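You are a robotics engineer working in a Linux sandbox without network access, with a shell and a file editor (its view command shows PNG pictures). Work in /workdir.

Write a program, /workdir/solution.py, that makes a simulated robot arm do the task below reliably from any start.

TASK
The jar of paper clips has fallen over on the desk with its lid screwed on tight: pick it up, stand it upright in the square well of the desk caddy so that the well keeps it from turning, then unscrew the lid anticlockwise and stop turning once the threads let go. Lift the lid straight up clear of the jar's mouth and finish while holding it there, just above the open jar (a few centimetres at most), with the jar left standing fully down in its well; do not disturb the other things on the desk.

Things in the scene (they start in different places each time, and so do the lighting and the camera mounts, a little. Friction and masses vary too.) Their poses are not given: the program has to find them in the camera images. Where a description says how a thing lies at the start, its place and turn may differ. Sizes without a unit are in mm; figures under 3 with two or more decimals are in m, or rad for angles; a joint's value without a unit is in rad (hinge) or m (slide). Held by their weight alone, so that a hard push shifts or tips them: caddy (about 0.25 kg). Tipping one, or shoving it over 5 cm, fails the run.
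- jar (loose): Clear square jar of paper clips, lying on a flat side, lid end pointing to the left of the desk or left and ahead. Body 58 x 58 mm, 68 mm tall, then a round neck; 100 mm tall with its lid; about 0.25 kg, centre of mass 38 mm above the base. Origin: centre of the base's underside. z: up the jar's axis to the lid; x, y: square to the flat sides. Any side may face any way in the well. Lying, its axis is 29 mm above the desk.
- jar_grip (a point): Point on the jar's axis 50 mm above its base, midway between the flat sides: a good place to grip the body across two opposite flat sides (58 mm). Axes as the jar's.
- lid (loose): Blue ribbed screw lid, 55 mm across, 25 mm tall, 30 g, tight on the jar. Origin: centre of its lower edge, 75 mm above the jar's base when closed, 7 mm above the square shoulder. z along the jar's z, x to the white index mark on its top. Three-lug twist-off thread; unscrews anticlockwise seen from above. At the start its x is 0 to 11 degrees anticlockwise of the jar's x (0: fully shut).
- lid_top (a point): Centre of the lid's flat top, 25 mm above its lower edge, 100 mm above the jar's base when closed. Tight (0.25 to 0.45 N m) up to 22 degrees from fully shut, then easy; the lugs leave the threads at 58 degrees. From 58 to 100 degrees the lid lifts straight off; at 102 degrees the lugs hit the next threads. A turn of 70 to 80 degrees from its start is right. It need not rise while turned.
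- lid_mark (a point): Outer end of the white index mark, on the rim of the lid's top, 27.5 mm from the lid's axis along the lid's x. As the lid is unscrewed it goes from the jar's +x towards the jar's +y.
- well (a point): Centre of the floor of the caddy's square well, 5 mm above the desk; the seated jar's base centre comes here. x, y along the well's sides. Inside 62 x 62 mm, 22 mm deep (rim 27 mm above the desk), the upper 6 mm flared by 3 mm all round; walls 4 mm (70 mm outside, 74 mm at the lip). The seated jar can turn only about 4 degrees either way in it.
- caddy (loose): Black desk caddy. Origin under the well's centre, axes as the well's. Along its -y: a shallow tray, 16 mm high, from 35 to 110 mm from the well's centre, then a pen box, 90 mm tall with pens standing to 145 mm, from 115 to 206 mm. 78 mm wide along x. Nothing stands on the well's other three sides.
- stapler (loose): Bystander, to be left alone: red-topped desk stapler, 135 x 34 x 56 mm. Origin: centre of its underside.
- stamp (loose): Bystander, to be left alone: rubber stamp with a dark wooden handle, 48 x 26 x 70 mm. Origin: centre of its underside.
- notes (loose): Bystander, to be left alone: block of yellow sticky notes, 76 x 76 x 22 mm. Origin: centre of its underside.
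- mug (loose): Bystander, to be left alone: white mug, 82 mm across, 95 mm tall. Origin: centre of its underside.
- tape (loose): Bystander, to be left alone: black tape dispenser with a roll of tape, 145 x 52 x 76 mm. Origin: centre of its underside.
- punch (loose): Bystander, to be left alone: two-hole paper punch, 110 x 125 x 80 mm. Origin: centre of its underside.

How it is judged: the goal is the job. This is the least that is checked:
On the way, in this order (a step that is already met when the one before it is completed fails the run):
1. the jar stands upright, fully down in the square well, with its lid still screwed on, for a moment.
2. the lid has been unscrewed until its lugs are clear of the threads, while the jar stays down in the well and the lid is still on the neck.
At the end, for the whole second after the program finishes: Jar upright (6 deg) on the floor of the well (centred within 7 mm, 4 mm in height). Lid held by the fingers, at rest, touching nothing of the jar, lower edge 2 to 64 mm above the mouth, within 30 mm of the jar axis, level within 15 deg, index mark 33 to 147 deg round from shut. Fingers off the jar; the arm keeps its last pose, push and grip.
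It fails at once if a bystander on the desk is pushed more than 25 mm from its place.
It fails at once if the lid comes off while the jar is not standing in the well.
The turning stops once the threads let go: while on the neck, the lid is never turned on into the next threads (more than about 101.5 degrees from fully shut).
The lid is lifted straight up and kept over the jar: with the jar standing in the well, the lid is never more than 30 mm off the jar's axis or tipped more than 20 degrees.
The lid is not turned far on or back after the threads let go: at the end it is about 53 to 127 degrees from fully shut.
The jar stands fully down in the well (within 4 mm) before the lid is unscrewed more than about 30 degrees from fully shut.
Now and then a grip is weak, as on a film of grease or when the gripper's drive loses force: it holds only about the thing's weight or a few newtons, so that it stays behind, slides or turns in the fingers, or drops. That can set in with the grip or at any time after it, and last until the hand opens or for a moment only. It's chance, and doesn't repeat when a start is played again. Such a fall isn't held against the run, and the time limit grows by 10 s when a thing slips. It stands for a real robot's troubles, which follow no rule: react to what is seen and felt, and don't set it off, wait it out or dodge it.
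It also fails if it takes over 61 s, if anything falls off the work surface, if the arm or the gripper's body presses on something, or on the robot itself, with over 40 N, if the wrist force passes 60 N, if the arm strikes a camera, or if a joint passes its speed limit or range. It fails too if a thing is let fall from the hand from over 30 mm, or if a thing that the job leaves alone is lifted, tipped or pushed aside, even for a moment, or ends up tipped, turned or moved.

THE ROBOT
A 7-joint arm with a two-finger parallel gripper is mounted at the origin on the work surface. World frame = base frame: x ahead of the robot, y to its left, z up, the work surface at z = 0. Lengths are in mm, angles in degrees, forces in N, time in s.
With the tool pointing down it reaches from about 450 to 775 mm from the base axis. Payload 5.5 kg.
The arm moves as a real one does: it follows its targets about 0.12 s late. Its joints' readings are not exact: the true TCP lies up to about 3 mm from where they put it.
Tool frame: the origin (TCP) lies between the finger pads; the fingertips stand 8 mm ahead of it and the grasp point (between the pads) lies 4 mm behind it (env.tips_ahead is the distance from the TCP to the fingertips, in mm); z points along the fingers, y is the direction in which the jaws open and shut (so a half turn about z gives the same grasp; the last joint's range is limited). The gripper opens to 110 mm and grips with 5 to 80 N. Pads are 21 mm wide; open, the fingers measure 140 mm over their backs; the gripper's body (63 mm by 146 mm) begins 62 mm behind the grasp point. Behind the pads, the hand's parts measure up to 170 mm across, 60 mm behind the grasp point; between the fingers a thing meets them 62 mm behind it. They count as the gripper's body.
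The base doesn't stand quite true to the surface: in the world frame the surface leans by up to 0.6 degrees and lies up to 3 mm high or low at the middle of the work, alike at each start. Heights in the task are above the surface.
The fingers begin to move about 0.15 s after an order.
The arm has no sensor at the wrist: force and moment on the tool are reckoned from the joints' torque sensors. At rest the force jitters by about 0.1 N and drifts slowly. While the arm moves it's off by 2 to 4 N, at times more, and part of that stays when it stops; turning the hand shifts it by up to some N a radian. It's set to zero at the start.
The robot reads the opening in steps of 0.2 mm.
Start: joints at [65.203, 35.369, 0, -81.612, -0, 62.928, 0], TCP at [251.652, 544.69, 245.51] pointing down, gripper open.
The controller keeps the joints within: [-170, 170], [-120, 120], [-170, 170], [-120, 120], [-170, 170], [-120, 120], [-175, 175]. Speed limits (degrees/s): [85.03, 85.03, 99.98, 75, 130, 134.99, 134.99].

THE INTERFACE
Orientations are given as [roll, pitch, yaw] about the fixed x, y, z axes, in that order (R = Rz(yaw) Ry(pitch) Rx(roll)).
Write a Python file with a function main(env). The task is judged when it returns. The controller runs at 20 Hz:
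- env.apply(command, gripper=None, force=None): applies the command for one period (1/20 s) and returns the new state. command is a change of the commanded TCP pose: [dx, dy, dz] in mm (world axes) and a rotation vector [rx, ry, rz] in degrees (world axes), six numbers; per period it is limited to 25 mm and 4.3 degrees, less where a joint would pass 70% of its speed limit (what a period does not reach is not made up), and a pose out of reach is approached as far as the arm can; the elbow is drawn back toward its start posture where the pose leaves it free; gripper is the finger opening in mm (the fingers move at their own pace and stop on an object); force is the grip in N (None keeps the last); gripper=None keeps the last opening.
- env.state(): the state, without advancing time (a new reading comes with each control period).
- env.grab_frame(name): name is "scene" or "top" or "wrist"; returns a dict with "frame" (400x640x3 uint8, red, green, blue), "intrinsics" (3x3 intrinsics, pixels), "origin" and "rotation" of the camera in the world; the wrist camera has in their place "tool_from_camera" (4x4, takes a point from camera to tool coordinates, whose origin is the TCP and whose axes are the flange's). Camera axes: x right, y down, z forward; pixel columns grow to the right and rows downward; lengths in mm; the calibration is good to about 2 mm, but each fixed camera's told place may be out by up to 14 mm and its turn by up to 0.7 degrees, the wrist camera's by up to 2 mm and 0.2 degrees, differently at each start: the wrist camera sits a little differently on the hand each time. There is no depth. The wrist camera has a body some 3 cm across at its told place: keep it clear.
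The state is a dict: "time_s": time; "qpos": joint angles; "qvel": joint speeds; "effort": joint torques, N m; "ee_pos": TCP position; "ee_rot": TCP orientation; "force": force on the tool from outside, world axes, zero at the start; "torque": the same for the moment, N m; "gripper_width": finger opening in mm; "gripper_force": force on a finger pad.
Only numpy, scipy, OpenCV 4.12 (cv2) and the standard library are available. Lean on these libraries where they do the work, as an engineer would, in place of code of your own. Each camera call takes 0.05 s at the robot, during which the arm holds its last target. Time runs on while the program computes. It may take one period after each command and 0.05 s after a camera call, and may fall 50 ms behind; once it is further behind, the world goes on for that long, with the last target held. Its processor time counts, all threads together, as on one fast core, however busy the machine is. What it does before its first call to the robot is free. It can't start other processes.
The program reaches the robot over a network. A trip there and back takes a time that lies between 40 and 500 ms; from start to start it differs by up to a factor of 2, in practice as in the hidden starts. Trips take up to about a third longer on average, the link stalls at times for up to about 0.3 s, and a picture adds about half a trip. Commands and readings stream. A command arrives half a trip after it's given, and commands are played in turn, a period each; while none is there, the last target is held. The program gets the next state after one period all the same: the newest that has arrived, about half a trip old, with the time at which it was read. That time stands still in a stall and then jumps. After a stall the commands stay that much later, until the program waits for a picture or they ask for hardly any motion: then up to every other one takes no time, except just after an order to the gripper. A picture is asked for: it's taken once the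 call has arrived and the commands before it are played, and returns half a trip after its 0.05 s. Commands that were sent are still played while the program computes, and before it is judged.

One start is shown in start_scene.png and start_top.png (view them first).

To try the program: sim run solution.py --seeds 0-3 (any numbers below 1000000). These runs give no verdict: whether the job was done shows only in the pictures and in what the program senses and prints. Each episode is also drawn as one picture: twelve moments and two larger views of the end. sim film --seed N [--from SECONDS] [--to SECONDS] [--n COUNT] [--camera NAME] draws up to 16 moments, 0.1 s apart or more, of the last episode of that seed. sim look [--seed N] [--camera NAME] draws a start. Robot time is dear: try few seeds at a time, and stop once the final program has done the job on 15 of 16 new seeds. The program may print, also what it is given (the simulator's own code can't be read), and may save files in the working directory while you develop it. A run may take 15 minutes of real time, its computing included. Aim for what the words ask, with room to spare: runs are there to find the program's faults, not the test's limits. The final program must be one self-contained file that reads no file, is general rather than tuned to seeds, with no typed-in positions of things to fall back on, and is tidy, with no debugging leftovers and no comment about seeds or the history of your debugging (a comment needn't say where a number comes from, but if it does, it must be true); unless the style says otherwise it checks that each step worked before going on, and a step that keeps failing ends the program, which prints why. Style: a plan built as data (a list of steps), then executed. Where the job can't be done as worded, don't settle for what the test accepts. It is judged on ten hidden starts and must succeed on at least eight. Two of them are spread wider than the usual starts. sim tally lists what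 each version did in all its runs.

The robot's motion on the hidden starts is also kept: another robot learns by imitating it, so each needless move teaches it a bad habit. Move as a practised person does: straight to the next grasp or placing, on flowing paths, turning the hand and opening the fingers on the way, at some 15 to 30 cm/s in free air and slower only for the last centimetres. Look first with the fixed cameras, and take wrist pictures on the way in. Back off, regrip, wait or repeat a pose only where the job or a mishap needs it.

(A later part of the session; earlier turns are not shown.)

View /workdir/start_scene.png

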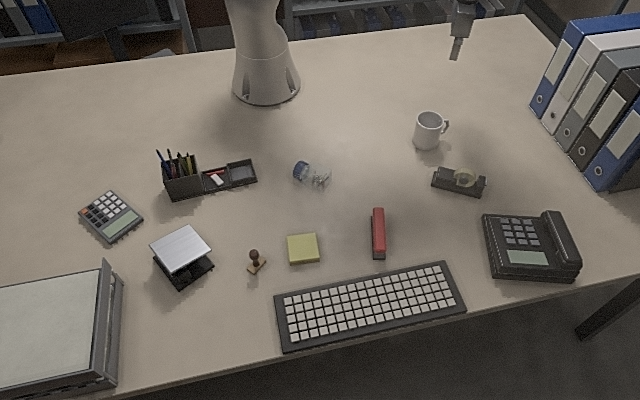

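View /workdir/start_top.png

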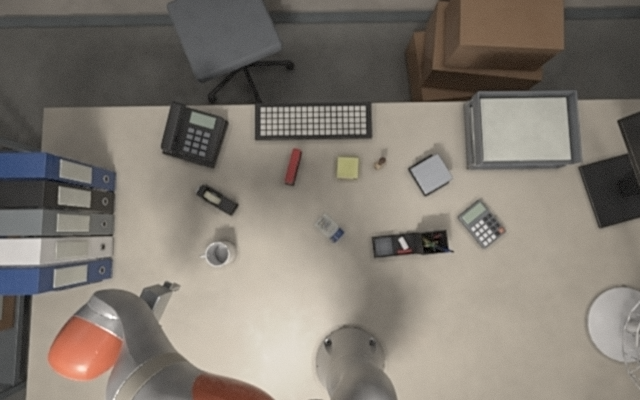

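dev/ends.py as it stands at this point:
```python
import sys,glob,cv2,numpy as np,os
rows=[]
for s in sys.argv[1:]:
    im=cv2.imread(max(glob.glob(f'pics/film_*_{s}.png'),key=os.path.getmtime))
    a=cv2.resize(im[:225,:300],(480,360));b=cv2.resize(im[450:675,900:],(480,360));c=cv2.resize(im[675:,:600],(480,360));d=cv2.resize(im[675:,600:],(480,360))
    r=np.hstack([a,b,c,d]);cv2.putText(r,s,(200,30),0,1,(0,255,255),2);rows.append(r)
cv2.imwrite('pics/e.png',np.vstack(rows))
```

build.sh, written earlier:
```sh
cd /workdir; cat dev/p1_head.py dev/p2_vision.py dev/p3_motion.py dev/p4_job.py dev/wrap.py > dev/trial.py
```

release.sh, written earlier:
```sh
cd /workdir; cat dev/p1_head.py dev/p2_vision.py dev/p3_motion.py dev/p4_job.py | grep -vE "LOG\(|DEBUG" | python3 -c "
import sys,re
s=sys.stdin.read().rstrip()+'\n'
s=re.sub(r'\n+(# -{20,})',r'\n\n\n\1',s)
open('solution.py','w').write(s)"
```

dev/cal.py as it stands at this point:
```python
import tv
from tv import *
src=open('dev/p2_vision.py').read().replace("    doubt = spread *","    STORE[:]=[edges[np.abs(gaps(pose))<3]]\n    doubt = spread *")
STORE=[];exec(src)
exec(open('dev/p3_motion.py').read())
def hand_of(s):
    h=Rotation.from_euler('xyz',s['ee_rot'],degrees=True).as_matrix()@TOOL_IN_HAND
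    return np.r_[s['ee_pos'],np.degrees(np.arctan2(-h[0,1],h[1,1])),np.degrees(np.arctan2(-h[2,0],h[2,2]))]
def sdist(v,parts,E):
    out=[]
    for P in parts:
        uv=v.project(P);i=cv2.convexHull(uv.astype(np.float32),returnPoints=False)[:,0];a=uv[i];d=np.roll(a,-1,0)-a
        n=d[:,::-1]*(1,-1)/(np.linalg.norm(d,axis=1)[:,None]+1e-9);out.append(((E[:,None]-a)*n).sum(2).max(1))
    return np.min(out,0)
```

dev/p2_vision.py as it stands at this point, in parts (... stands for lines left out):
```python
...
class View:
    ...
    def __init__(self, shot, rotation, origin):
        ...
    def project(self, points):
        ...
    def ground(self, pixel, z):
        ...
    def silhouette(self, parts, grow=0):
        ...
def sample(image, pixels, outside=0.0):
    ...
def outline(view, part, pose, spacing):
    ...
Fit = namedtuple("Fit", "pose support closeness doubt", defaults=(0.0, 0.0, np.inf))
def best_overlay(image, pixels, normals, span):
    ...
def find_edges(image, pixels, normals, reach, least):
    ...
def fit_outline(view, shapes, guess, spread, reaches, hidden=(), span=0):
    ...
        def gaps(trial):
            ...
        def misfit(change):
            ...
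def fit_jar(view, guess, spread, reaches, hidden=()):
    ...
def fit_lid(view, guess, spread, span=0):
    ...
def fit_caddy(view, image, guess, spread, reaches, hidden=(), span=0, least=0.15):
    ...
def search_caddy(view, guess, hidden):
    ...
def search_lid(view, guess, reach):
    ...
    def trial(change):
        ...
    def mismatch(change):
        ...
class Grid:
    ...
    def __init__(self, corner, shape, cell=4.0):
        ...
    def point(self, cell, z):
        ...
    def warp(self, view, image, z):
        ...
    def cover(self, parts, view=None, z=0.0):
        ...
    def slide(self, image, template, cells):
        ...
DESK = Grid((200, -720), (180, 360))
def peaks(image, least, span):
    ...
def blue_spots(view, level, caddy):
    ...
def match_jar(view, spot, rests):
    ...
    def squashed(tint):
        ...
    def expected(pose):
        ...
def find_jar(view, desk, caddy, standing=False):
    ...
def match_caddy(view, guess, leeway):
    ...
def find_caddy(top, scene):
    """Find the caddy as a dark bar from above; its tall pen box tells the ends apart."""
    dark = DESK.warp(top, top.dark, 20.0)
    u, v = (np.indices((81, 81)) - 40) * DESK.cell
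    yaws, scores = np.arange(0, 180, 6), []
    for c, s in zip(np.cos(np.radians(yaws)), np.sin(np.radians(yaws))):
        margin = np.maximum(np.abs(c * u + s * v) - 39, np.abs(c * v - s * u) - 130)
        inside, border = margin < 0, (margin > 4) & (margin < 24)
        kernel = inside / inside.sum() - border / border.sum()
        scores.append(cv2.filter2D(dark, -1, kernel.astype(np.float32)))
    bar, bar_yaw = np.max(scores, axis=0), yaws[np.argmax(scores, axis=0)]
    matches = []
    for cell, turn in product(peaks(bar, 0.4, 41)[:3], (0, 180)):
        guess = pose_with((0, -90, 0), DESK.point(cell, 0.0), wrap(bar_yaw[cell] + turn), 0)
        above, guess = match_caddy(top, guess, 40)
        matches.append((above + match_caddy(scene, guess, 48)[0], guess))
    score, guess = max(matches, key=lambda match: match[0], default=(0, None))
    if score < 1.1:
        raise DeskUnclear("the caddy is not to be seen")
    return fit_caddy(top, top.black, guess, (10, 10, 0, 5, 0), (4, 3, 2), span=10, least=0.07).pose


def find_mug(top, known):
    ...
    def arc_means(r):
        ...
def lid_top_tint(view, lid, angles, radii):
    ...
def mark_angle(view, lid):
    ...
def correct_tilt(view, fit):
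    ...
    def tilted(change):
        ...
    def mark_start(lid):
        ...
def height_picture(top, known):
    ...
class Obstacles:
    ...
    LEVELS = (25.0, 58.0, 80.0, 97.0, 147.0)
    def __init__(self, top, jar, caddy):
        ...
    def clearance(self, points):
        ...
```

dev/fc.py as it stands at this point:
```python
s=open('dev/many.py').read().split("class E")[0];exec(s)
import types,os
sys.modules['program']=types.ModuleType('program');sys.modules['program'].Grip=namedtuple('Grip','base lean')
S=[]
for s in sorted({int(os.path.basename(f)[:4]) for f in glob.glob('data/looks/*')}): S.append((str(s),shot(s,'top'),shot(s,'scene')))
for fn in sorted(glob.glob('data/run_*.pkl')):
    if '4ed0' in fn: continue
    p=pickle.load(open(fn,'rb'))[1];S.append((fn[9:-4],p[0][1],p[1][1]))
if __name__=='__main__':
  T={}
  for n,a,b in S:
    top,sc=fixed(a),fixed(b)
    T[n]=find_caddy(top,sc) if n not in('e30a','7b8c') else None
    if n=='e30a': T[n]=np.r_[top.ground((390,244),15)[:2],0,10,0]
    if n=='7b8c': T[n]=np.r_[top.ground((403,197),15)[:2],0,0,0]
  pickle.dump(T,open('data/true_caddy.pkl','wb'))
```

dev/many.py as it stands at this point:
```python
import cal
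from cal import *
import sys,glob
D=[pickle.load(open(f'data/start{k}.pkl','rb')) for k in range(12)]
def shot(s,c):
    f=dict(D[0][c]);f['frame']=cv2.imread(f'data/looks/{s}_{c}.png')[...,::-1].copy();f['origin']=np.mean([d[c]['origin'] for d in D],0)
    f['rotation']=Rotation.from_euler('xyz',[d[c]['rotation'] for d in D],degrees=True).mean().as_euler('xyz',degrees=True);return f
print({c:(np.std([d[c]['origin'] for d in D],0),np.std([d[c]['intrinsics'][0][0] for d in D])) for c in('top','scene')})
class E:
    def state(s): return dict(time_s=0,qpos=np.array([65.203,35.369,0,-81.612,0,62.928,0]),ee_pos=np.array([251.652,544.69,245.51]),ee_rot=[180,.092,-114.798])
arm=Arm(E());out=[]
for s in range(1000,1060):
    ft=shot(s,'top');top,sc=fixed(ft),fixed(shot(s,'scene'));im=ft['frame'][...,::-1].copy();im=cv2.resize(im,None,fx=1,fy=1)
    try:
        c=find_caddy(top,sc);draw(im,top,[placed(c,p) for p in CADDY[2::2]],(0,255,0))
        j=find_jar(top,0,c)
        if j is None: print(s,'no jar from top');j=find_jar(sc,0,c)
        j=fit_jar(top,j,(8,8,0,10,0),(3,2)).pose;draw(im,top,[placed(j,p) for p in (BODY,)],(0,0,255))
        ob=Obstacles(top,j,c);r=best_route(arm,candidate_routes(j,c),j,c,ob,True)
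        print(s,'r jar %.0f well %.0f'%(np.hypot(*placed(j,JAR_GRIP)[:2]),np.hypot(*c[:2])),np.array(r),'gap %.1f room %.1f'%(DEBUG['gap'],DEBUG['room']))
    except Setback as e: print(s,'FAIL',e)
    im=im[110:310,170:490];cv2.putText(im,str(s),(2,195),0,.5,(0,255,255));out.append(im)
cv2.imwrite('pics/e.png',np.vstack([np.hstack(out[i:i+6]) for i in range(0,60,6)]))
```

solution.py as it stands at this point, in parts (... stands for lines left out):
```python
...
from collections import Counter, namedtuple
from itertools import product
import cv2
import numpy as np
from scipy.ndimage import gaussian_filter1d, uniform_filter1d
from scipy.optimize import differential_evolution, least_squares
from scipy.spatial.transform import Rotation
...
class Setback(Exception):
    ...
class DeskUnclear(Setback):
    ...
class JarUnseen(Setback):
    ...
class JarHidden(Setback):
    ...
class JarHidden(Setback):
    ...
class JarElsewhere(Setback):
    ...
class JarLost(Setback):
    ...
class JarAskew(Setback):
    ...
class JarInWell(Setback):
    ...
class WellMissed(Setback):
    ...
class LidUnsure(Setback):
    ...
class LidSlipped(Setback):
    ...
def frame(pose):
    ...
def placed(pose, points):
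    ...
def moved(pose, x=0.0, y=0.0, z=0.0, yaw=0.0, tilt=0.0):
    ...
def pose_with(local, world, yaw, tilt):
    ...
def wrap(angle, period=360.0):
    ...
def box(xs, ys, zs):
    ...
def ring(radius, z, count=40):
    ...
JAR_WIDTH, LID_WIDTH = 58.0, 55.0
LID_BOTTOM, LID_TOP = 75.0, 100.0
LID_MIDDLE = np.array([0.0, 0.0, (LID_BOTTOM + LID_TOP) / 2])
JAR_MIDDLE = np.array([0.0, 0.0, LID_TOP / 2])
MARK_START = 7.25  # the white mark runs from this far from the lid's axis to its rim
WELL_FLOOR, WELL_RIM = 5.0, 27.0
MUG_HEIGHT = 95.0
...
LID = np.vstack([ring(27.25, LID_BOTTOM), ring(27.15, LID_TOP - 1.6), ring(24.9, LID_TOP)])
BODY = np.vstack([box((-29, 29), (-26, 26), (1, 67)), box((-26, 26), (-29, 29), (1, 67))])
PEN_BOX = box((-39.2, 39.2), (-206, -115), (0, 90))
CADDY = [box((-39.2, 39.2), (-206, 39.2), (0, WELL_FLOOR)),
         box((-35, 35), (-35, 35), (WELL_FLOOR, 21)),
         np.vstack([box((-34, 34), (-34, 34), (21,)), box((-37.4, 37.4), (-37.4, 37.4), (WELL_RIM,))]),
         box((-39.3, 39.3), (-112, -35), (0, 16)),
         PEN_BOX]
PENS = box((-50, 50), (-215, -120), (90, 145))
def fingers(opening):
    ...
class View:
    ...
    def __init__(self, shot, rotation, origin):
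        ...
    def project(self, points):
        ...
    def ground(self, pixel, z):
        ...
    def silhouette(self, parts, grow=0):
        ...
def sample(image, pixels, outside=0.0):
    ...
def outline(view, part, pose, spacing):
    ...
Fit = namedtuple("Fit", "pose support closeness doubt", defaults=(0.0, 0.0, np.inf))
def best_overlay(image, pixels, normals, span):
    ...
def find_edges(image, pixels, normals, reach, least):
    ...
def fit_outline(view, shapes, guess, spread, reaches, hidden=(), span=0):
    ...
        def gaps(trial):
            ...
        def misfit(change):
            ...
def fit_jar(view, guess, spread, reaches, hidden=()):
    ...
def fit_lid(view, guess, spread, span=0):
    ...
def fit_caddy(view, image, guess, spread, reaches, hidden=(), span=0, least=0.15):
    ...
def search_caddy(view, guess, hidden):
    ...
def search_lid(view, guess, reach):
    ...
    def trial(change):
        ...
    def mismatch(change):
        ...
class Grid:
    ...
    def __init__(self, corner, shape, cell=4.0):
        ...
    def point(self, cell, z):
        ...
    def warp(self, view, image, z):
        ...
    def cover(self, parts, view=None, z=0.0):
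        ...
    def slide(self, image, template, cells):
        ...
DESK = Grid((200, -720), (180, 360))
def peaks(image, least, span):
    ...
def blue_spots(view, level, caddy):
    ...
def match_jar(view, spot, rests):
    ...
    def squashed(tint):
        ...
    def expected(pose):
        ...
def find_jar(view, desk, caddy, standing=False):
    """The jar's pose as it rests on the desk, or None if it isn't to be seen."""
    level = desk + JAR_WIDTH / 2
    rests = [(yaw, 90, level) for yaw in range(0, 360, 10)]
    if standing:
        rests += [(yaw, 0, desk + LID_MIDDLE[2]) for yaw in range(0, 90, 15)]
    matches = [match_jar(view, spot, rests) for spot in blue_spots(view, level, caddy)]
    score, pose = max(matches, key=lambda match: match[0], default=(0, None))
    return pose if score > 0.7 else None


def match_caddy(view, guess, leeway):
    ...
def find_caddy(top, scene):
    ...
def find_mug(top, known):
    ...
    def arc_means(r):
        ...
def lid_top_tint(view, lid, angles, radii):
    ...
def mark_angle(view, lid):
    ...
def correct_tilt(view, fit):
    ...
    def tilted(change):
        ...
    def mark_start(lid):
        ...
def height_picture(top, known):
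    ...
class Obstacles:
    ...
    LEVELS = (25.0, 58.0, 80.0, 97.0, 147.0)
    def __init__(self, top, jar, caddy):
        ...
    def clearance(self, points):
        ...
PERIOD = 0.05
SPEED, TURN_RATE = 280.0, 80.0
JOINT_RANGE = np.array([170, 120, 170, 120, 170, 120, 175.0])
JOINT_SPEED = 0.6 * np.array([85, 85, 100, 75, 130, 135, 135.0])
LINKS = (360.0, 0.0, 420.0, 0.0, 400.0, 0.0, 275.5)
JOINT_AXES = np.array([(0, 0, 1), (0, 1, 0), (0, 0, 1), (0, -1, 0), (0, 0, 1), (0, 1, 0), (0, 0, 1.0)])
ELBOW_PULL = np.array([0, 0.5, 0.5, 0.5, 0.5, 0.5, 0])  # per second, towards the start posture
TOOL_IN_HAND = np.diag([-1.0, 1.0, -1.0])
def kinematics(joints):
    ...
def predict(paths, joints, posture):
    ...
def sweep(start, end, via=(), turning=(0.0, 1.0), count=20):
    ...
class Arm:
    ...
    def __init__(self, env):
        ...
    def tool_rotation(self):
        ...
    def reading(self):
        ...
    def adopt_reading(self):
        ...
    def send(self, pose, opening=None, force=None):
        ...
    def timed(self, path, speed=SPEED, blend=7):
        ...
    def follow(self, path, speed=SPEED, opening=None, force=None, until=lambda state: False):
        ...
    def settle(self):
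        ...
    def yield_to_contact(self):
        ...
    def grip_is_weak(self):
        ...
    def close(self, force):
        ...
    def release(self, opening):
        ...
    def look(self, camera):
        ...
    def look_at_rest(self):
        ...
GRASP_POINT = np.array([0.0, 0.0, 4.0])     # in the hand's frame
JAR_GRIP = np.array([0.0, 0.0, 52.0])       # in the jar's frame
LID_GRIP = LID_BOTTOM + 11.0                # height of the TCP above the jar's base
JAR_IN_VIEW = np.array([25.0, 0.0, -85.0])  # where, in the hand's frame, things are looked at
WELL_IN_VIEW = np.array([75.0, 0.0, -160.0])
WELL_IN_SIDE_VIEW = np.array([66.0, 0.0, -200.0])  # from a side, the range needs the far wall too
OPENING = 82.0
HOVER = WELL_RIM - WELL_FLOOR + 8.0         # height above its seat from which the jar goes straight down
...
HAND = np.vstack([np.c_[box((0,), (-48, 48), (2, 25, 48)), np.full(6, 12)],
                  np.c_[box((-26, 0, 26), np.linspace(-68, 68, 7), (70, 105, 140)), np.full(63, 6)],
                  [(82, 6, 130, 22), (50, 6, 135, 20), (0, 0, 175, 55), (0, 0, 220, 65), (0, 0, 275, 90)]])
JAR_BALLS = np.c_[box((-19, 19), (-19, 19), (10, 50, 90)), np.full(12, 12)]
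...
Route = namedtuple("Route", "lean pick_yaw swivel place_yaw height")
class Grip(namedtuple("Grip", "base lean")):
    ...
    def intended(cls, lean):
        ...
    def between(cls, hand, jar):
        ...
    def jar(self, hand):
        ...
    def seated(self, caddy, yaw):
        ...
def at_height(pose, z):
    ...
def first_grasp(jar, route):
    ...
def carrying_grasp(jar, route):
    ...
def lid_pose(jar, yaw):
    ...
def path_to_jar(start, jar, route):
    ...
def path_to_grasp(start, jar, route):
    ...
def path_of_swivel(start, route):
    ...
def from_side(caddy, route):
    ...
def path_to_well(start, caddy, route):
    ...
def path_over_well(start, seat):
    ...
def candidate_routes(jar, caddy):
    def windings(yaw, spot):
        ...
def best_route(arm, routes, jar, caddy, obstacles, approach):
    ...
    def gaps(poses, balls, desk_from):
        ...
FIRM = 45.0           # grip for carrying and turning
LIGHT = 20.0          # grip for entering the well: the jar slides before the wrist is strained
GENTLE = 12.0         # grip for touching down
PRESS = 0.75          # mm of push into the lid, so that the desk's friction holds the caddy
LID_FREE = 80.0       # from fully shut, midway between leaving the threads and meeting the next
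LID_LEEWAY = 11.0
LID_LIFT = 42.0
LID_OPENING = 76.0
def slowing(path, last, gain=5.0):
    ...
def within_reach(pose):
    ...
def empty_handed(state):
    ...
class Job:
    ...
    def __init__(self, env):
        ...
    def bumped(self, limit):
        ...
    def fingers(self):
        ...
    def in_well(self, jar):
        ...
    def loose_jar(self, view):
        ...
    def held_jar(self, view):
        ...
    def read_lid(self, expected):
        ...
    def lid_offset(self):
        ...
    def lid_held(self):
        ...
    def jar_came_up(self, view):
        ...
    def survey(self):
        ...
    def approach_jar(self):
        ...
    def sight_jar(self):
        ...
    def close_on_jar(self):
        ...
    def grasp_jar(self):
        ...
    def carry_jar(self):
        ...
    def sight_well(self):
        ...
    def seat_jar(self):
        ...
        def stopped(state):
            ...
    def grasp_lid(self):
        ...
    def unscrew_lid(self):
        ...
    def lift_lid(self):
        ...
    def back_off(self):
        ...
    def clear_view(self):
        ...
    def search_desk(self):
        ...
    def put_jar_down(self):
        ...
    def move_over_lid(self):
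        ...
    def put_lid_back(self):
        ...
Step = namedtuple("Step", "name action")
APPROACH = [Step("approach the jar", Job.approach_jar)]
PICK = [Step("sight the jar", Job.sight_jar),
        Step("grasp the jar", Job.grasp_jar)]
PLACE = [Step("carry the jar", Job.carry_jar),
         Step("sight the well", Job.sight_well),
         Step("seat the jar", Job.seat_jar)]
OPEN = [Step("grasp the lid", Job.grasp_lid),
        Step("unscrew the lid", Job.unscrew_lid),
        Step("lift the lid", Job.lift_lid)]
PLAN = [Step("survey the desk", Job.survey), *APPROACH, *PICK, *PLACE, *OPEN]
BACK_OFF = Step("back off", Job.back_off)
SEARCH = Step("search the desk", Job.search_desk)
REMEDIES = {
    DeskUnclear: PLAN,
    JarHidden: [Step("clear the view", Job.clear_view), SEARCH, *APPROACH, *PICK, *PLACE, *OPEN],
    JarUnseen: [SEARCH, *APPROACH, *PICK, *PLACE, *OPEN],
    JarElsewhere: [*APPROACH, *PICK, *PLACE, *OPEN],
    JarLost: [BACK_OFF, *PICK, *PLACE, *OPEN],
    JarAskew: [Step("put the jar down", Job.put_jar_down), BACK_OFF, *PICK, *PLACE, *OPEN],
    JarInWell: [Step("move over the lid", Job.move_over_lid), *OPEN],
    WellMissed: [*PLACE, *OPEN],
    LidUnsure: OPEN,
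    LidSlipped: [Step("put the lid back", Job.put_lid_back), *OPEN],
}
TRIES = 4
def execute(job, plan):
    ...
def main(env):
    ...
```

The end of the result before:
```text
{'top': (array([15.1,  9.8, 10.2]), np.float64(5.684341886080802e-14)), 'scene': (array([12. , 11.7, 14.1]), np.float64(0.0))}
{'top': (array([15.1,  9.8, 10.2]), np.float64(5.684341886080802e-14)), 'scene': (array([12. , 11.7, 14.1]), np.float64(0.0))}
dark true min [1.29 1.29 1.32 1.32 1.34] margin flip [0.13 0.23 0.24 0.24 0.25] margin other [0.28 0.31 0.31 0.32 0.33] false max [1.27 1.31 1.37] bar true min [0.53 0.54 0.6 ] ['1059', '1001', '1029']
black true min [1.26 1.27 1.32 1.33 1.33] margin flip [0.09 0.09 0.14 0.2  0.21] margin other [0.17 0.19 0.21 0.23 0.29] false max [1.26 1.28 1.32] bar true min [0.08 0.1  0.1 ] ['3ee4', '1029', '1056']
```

```bash
cd /workdir; python3 - <<'E'
def rep(a,b):
    global s
    assert a in s,a
    s=s.replace(a,b)
s=open('dev/p2_vision.py').read()
rep("""    matches = []
    for cell, turn in product(peaks(bar, 0.4, 41)[:3], (0, 180)):
""","""    cells = [cell for cell in peaks(bar, 0.2, 21) if np.hypot(*DESK.point(cell, 0.0)[:2]) < 860]
    matches = []
    for cell, turn in product(cells[:6], (0, 180)):
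""")
rep("if score < 1.1:","if score < 1.0:")
rep('"""Find the caddy as a dark bar from above; its tall','"""Find the caddy as a dark bar from above, near the arm\'s reach; its tall')
open('dev/p2_vision.py','w').write(s)
E
for s in $(seq 1060 1139); do for c in top scene; do f=$(sim look --seed $s --camera $c | sed 's/picture: //'); mv $f data/looks/${s}_$c.png; done; done
cat > dev/fc3.py <<'E'
from fc import *
T=pickle.load(open('data/true_caddy.pkl','rb'))
for n,a,b in S:
    if n in T:
        c=find_caddy(fixed(a),fixed(b))
        if np.abs(c-T[n]).max()>2: print(n,c-T[n])
E
python3 dev/fc3.py; sed -i 's/range(1000,1060)/range(1060,1140)/; s/out\[i:i+6\]) for i in range(0,60,6)/out[i:i+8]) for i in range(0,80,8)/; s/im=im\[110:310,170:490\];/im=cv2.resize(im[110:310,170:490],(240,150));/; s/(2,195)/(2,145)/' dev/many.py; python3 dev/many.py | awk '/FAIL|no jar/ || $(NF-2)<11 || $NF<5'
```

View /workdir/pics/e.png

```text
{'top': (array([15.1,  9.8, 10.2]), np.float64(5.684341886080802e-14)), 'scene': (array([12. , 11.7, 14.1]), np.float64(0.0))}
7b8c [-2.8  3.7 -0.   0.8 -0. ]
e30a [-3.4  5.9 -0.   0.9  0. ]
1063 r jar 736 well 648 [ 65.  -66.6   0.  -80.9 210. ] gap 1.0 room 37.6
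1109 r jar 444 well 454 [  45.   -82.7    0.  -104.6  210. ] gap 19.6 room 3.1
1110 r jar 609 well 625 [ 70.  132.8   0.  -90.6 210. ] gap 2.8 room 26.1
1113 no jar from top
1114 r jar 600 well 469 [  65.    67.1    0.  -180.   210. ] gap 6.8 room 8.9
1134 r jar 647 well 521 [  50.  -190.4    0.  -100.5  210. ] gap 8.6 room 8.6
```

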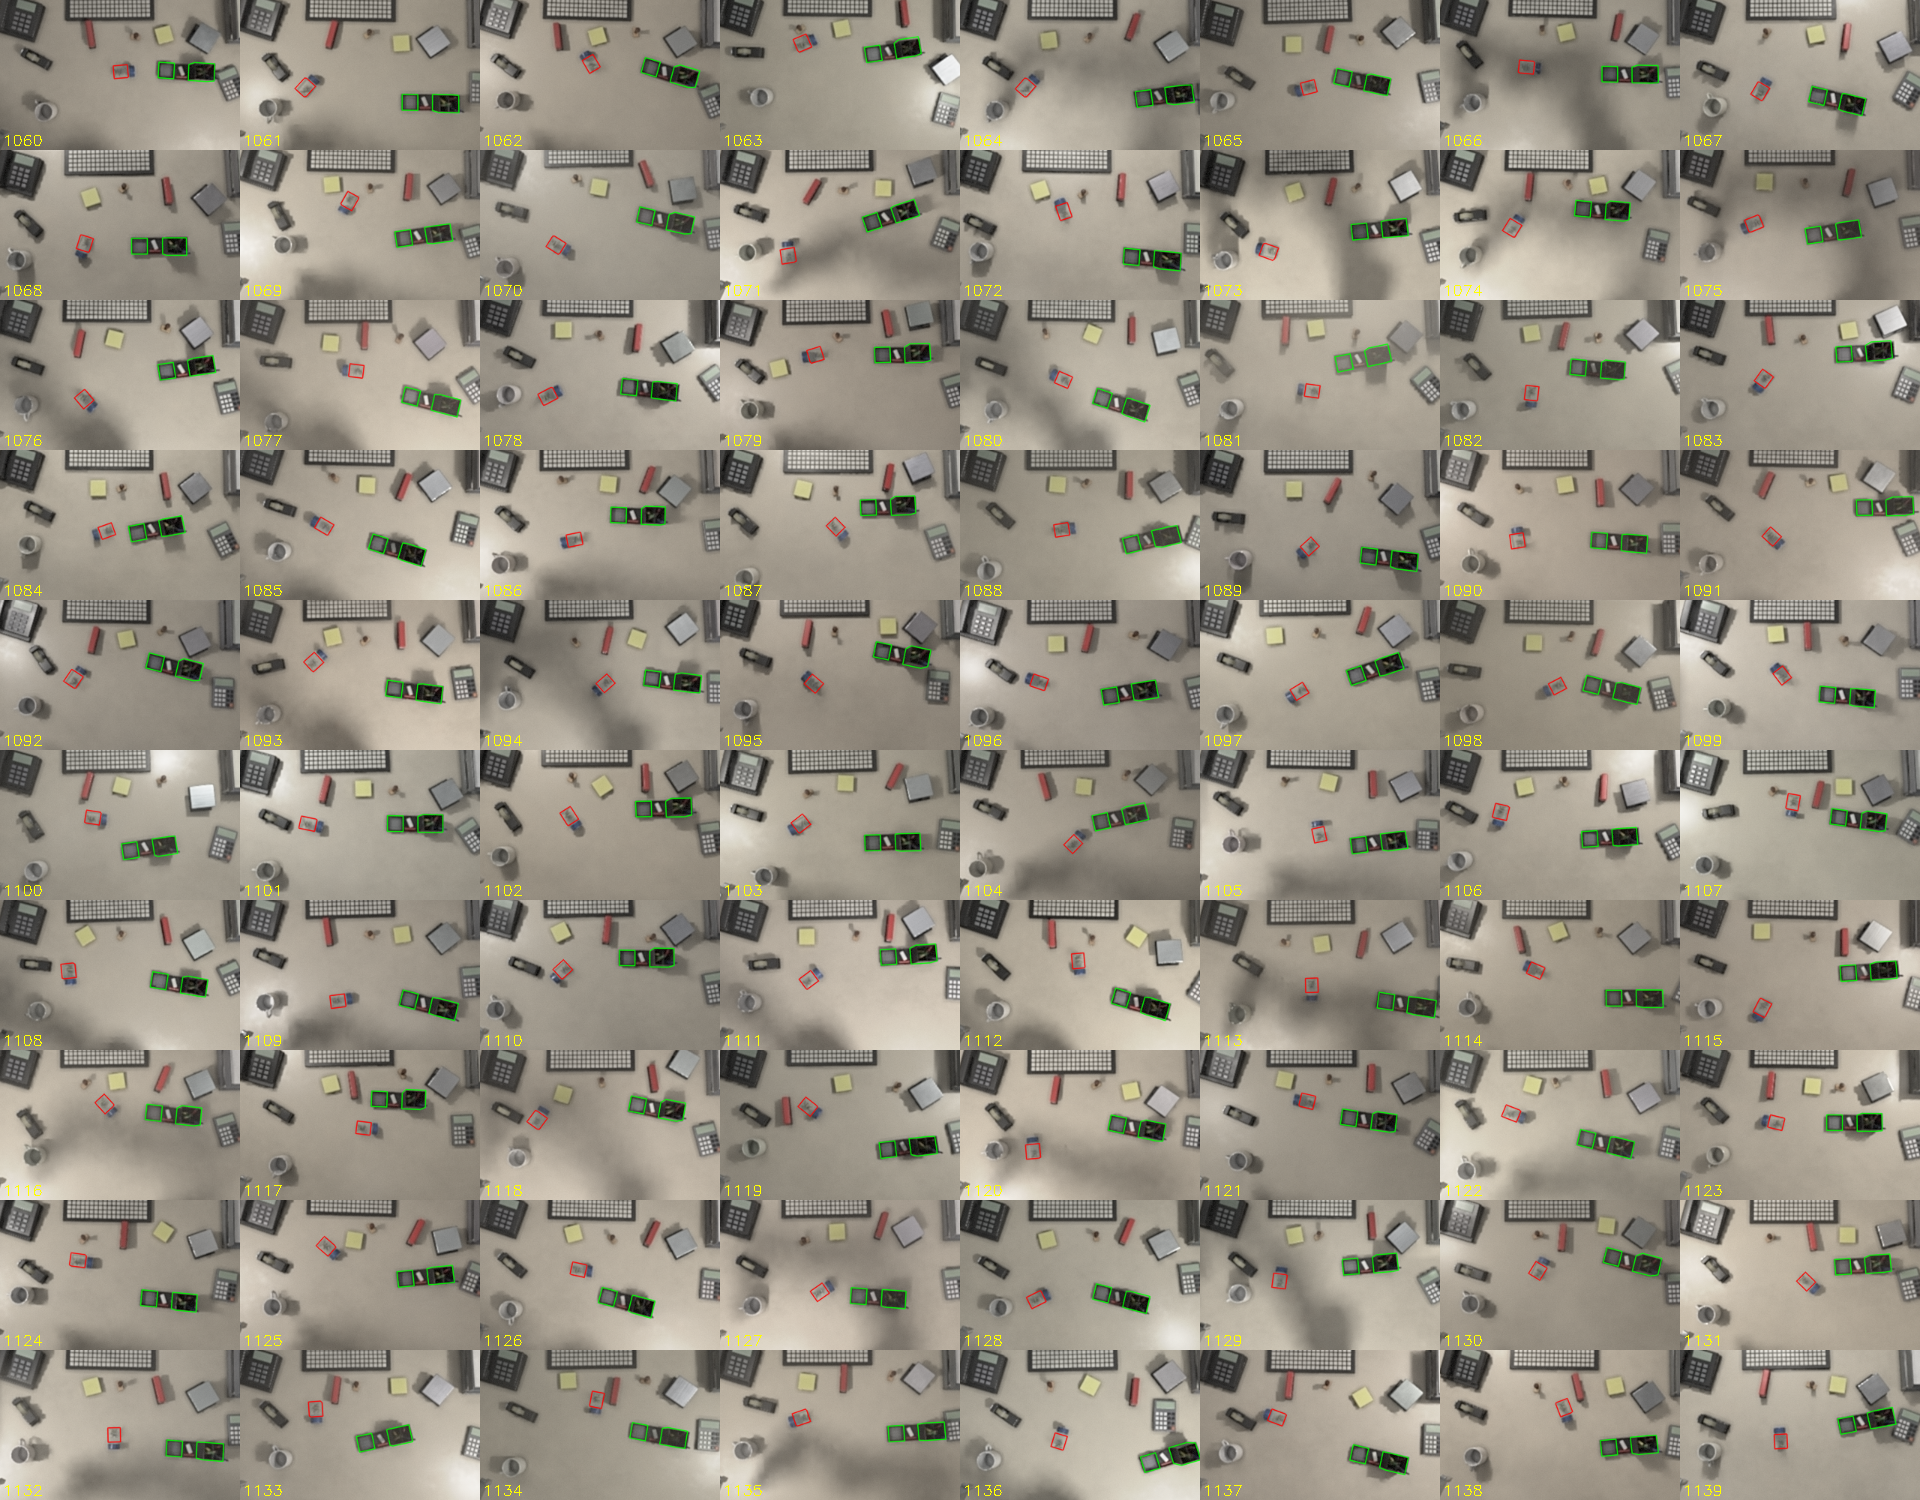

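```bash
cd /workdir; cat > dev/fc4.py <<'E'
from fc import *
src=open('dev/p2_vision.py').read().replace("    if score < 1.0:","    M[:]=matches\n    if score < 1.0:");M=[];exec(src);R=[]
for n,a,b in S:
    top,sc=fixed(a),fixed(b);c=find_caddy(top,sc);best=max(m[0] for m in M)
    oth=max([m[0] for m in M if np.hypot(*(m[1]-c)[:2])>60],default=0)
    r=[best,best-oth]
    for v in (top,sc):
        q=sorted([match_jar(v,s,[(y,90,29) for y in range(0,360,10)])[0] for s in blue_spots(v,29,c)]+[0,0],reverse=True);r+=q[:2]
    R.append(r)
R=np.array(R);np.set_printoptions(precision=2)
for k,nm in enumerate(('caddy','margin','jar top','2nd top','jar scene','2nd scene')):
    o=np.argsort(R[:,k]*(-1 if '2nd' in nm else 1))[:5];print(nm,R[o,k],[S[i][0] for i in o])
E
python3 dev/fc4.py
```

```text
{'top': (array([15.1,  9.8, 10.2]), np.float64(5.684341886080802e-14)), 'scene': (array([12. , 11.7, 14.1]), np.float64(0.0))}
caddy [1.25 1.29 1.29 1.32 1.32] ['1091', '1001', '7b8c', '1029', '1022']
margin [0.13 0.2  0.21 0.22 0.22] ['3ee4', '1081', '1062', '1087', '1117']
jar top [0.7  0.75 0.78 0.81 0.82] ['1113', '1081', '1019', '1035', '1028']
2nd top [0.23 0.22 0.21 0.21 0.21] ['1092', '5354', '1759f', '1086', '1016']
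jar scene [0.66 0.79 0.81 0.82 0.82] ['1075', '1113', '815d', '1107', '5354']
2nd scene [0.54 0.5  0.47 0.45 0.45] ['1022', '1100', '1089', '1098', '1020']
```

```bash
cd /workdir; sed -i 's/return pose if score > 0.7 else None/return pose if score > 0.6 else None/' dev/p2_vision.py; sh dev/build.sh; sh dev/release.sh; awk 'length>120{print FILENAME": "FNR": "length}' solution.py; md5sum solution.py; sim run solution.py --seeds 600-603 | grep -vE "printed"; python3 dev/ends.py 600 601 602 603
```

View /workdir/pics/e.png

```text
74ed0873400d52b0a1e775298f3afa4b  solution.py
seed 600: ran (17.13 s, 0.73 s of it while the program computed)
  peaks (forces smoothed over 0.04 s; joint_speed as a share of its limit): {'wrist_N': 24.68, 'joint_speed': 0.62}
    Done: the lid is held above the open jar, 80 degrees from shut.
seed 601: ran (15.67 s, 0.72 s of it while the program computed)
  peaks (forces smoothed over 0.04 s; joint_speed as a share of its limit): {'wrist_N': 20.03, 'joint_speed': 0.62}
    Done: the lid is held above the open jar, 81 degrees from shut.
seed 602: ran (24.32 s, 1.4 s of it while the program computed)
  peaks (forces smoothed over 0.04 s; joint_speed as a share of its limit): {'wrist_N': 23.0, 'joint_speed': 0.6}
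    Setback in 'seat the jar': the jar did not go down into the well.
    Setback in 'grasp the lid': the fingers have no firm hold of the lid.
    Done: the lid is held above the open jar, 80 degrees from shut.
seed 603: ran (16.51 s, 0.8 s of it while the program computed)
  peaks (forces smoothed over 0.04 s; joint_speed as a share of its limit): {'wrist_N': 14.96, 'joint_speed': 0.61}
    Setback in 'grasp the lid': the fingers have no firm hold of the lid.
    Done: the lid is held above the open jar, 79 degrees from shut.
seed 600 drawn, picture: /workdir/pics/film_86_600.png
seed 601 drawn, picture: /workdir/pics/film_86_601.png
seed 602 drawn, picture: /workdir/pics/film_86_602.png
seed 603 drawn, picture: /workdir/pics/film_86_603.png
4 run
```

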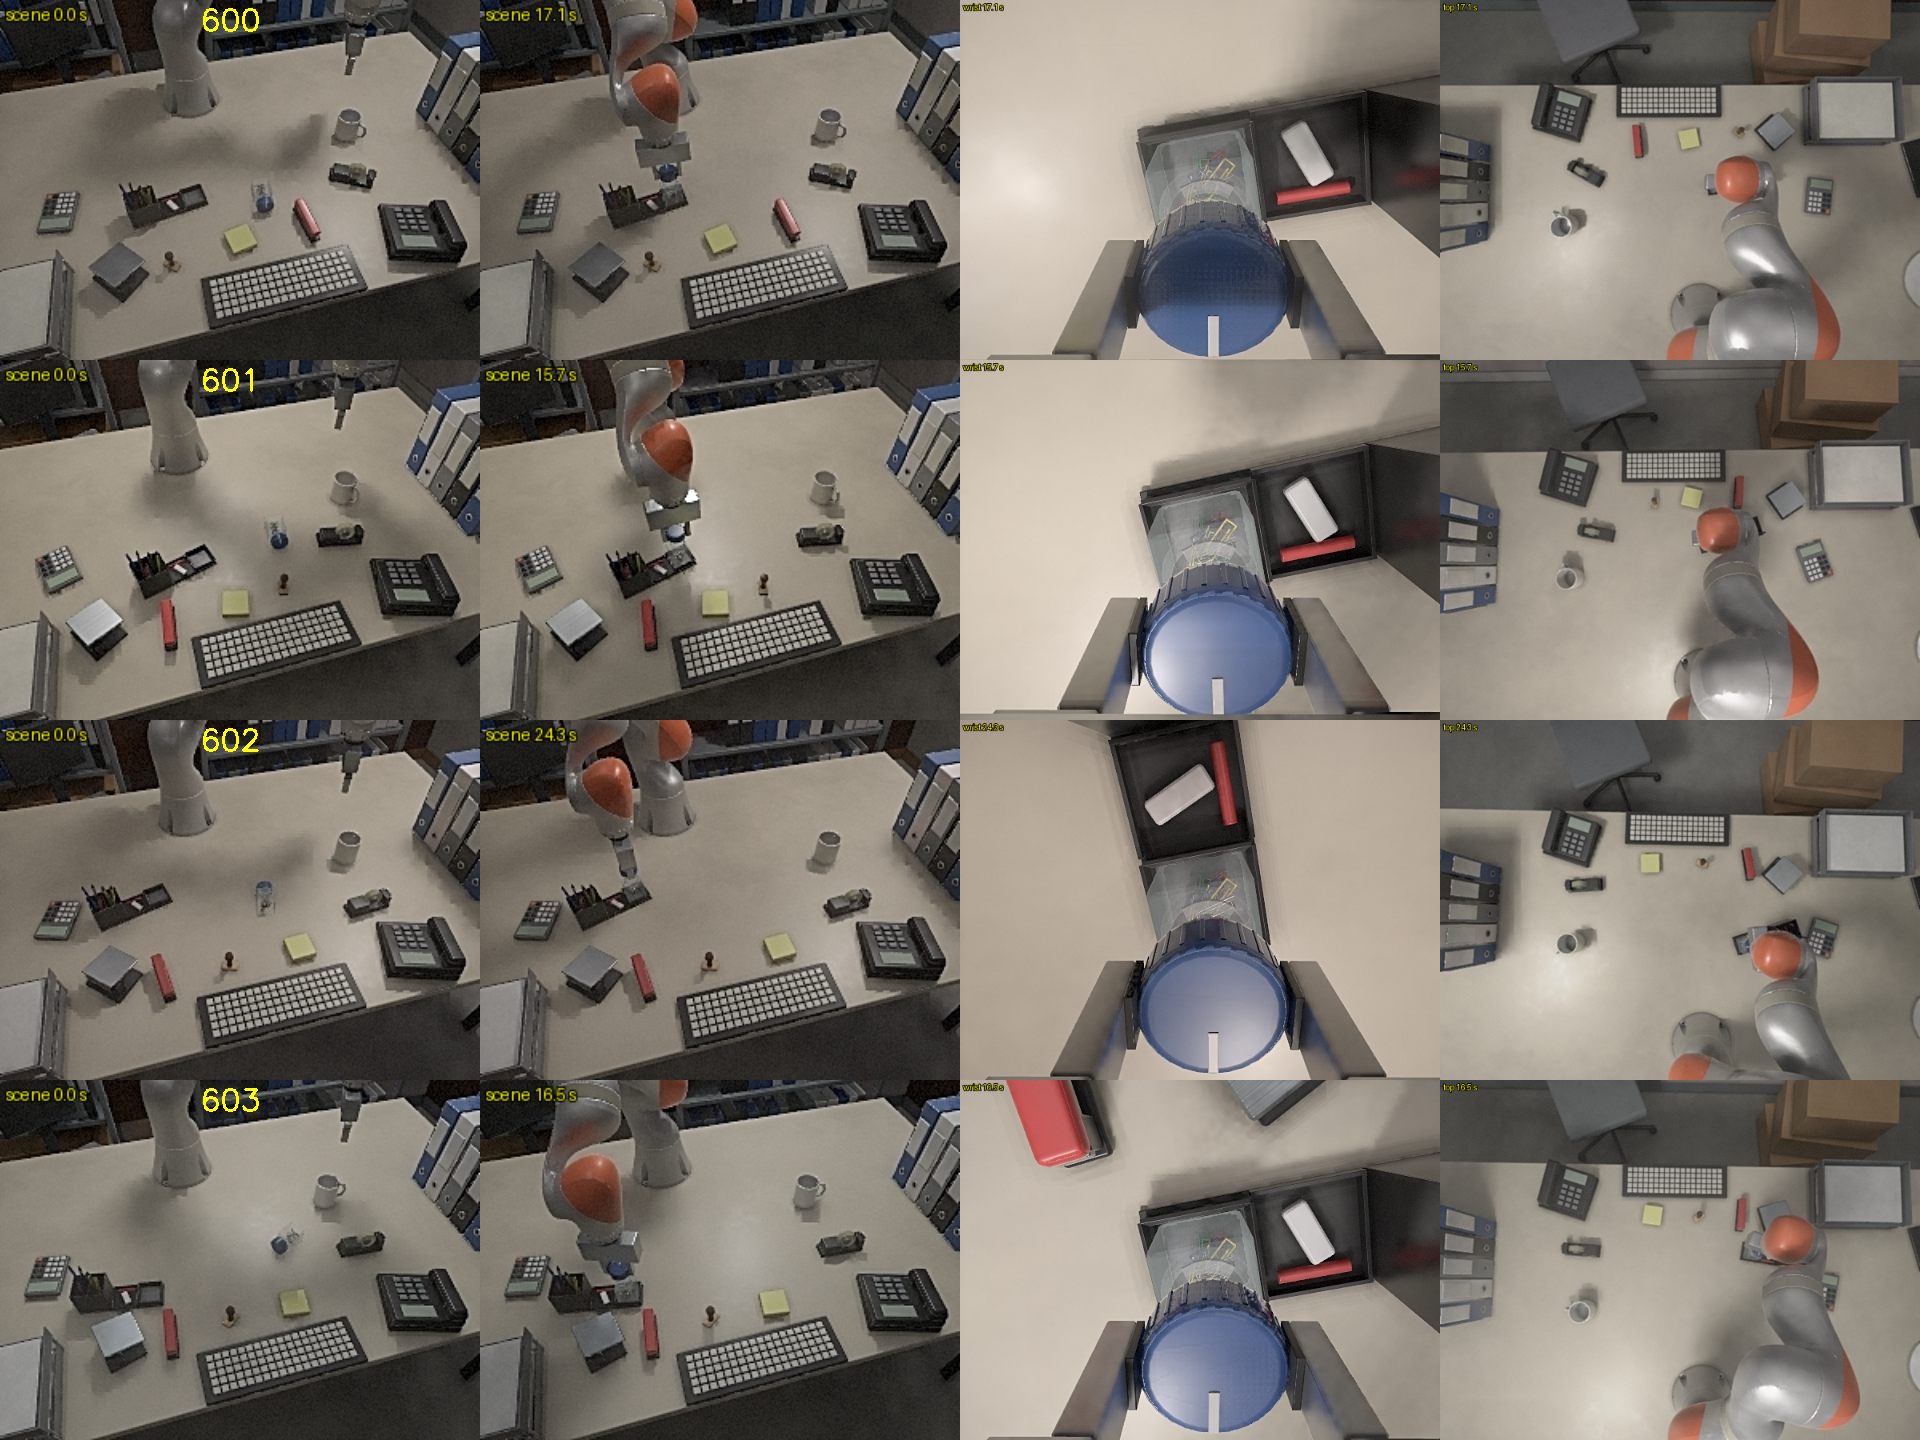

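```bash
cd /workdir; sim run solution.py --seeds 604-607 | grep -vE "printed|drawn"; python3 dev/ends.py 604 605 606 607
```

View /workdir/pics/e.png

```text
seed 604: ran (17.28 s, 0.78 s of it while the program computed)
  peaks (forces smoothed over 0.04 s; joint_speed as a share of its limit): {'wrist_N': 18.54, 'joint_speed': 0.61}
    Done: the lid is held above the open jar, 79 degrees from shut.
seed 605: ran (16.18 s, 0.75 s of it while the program computed)
  peaks (forces smoothed over 0.04 s; joint_speed as a share of its limit): {'wrist_N': 12.67, 'joint_speed': 0.6}
    Done: the lid is held above the open jar, 80 degrees from shut.
seed 606: ran (21.14 s, 0.85 s of it while the program computed)
  peaks (forces smoothed over 0.04 s; joint_speed as a share of its limit): {'wrist_N': 22.0, 'joint_speed': 0.61}
    Setback in 'lift the lid': the lid slipped in the fingers as it was lifted.
    Done: the lid is held above the open jar, 76 degrees from shut.
seed 607: ran (20.33 s, 0.74 s of it while the program computed)
  peaks (forces smoothed over 0.04 s; joint_speed as a share of its limit): {'wrist_N': 26.52, 'joint_speed': 0.63}
    Setback in 'lift the lid': the lid slipped in the fingers as it was lifted.
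    Done: the lid is held above the open jar, 80 degrees from shut.
4 run
```

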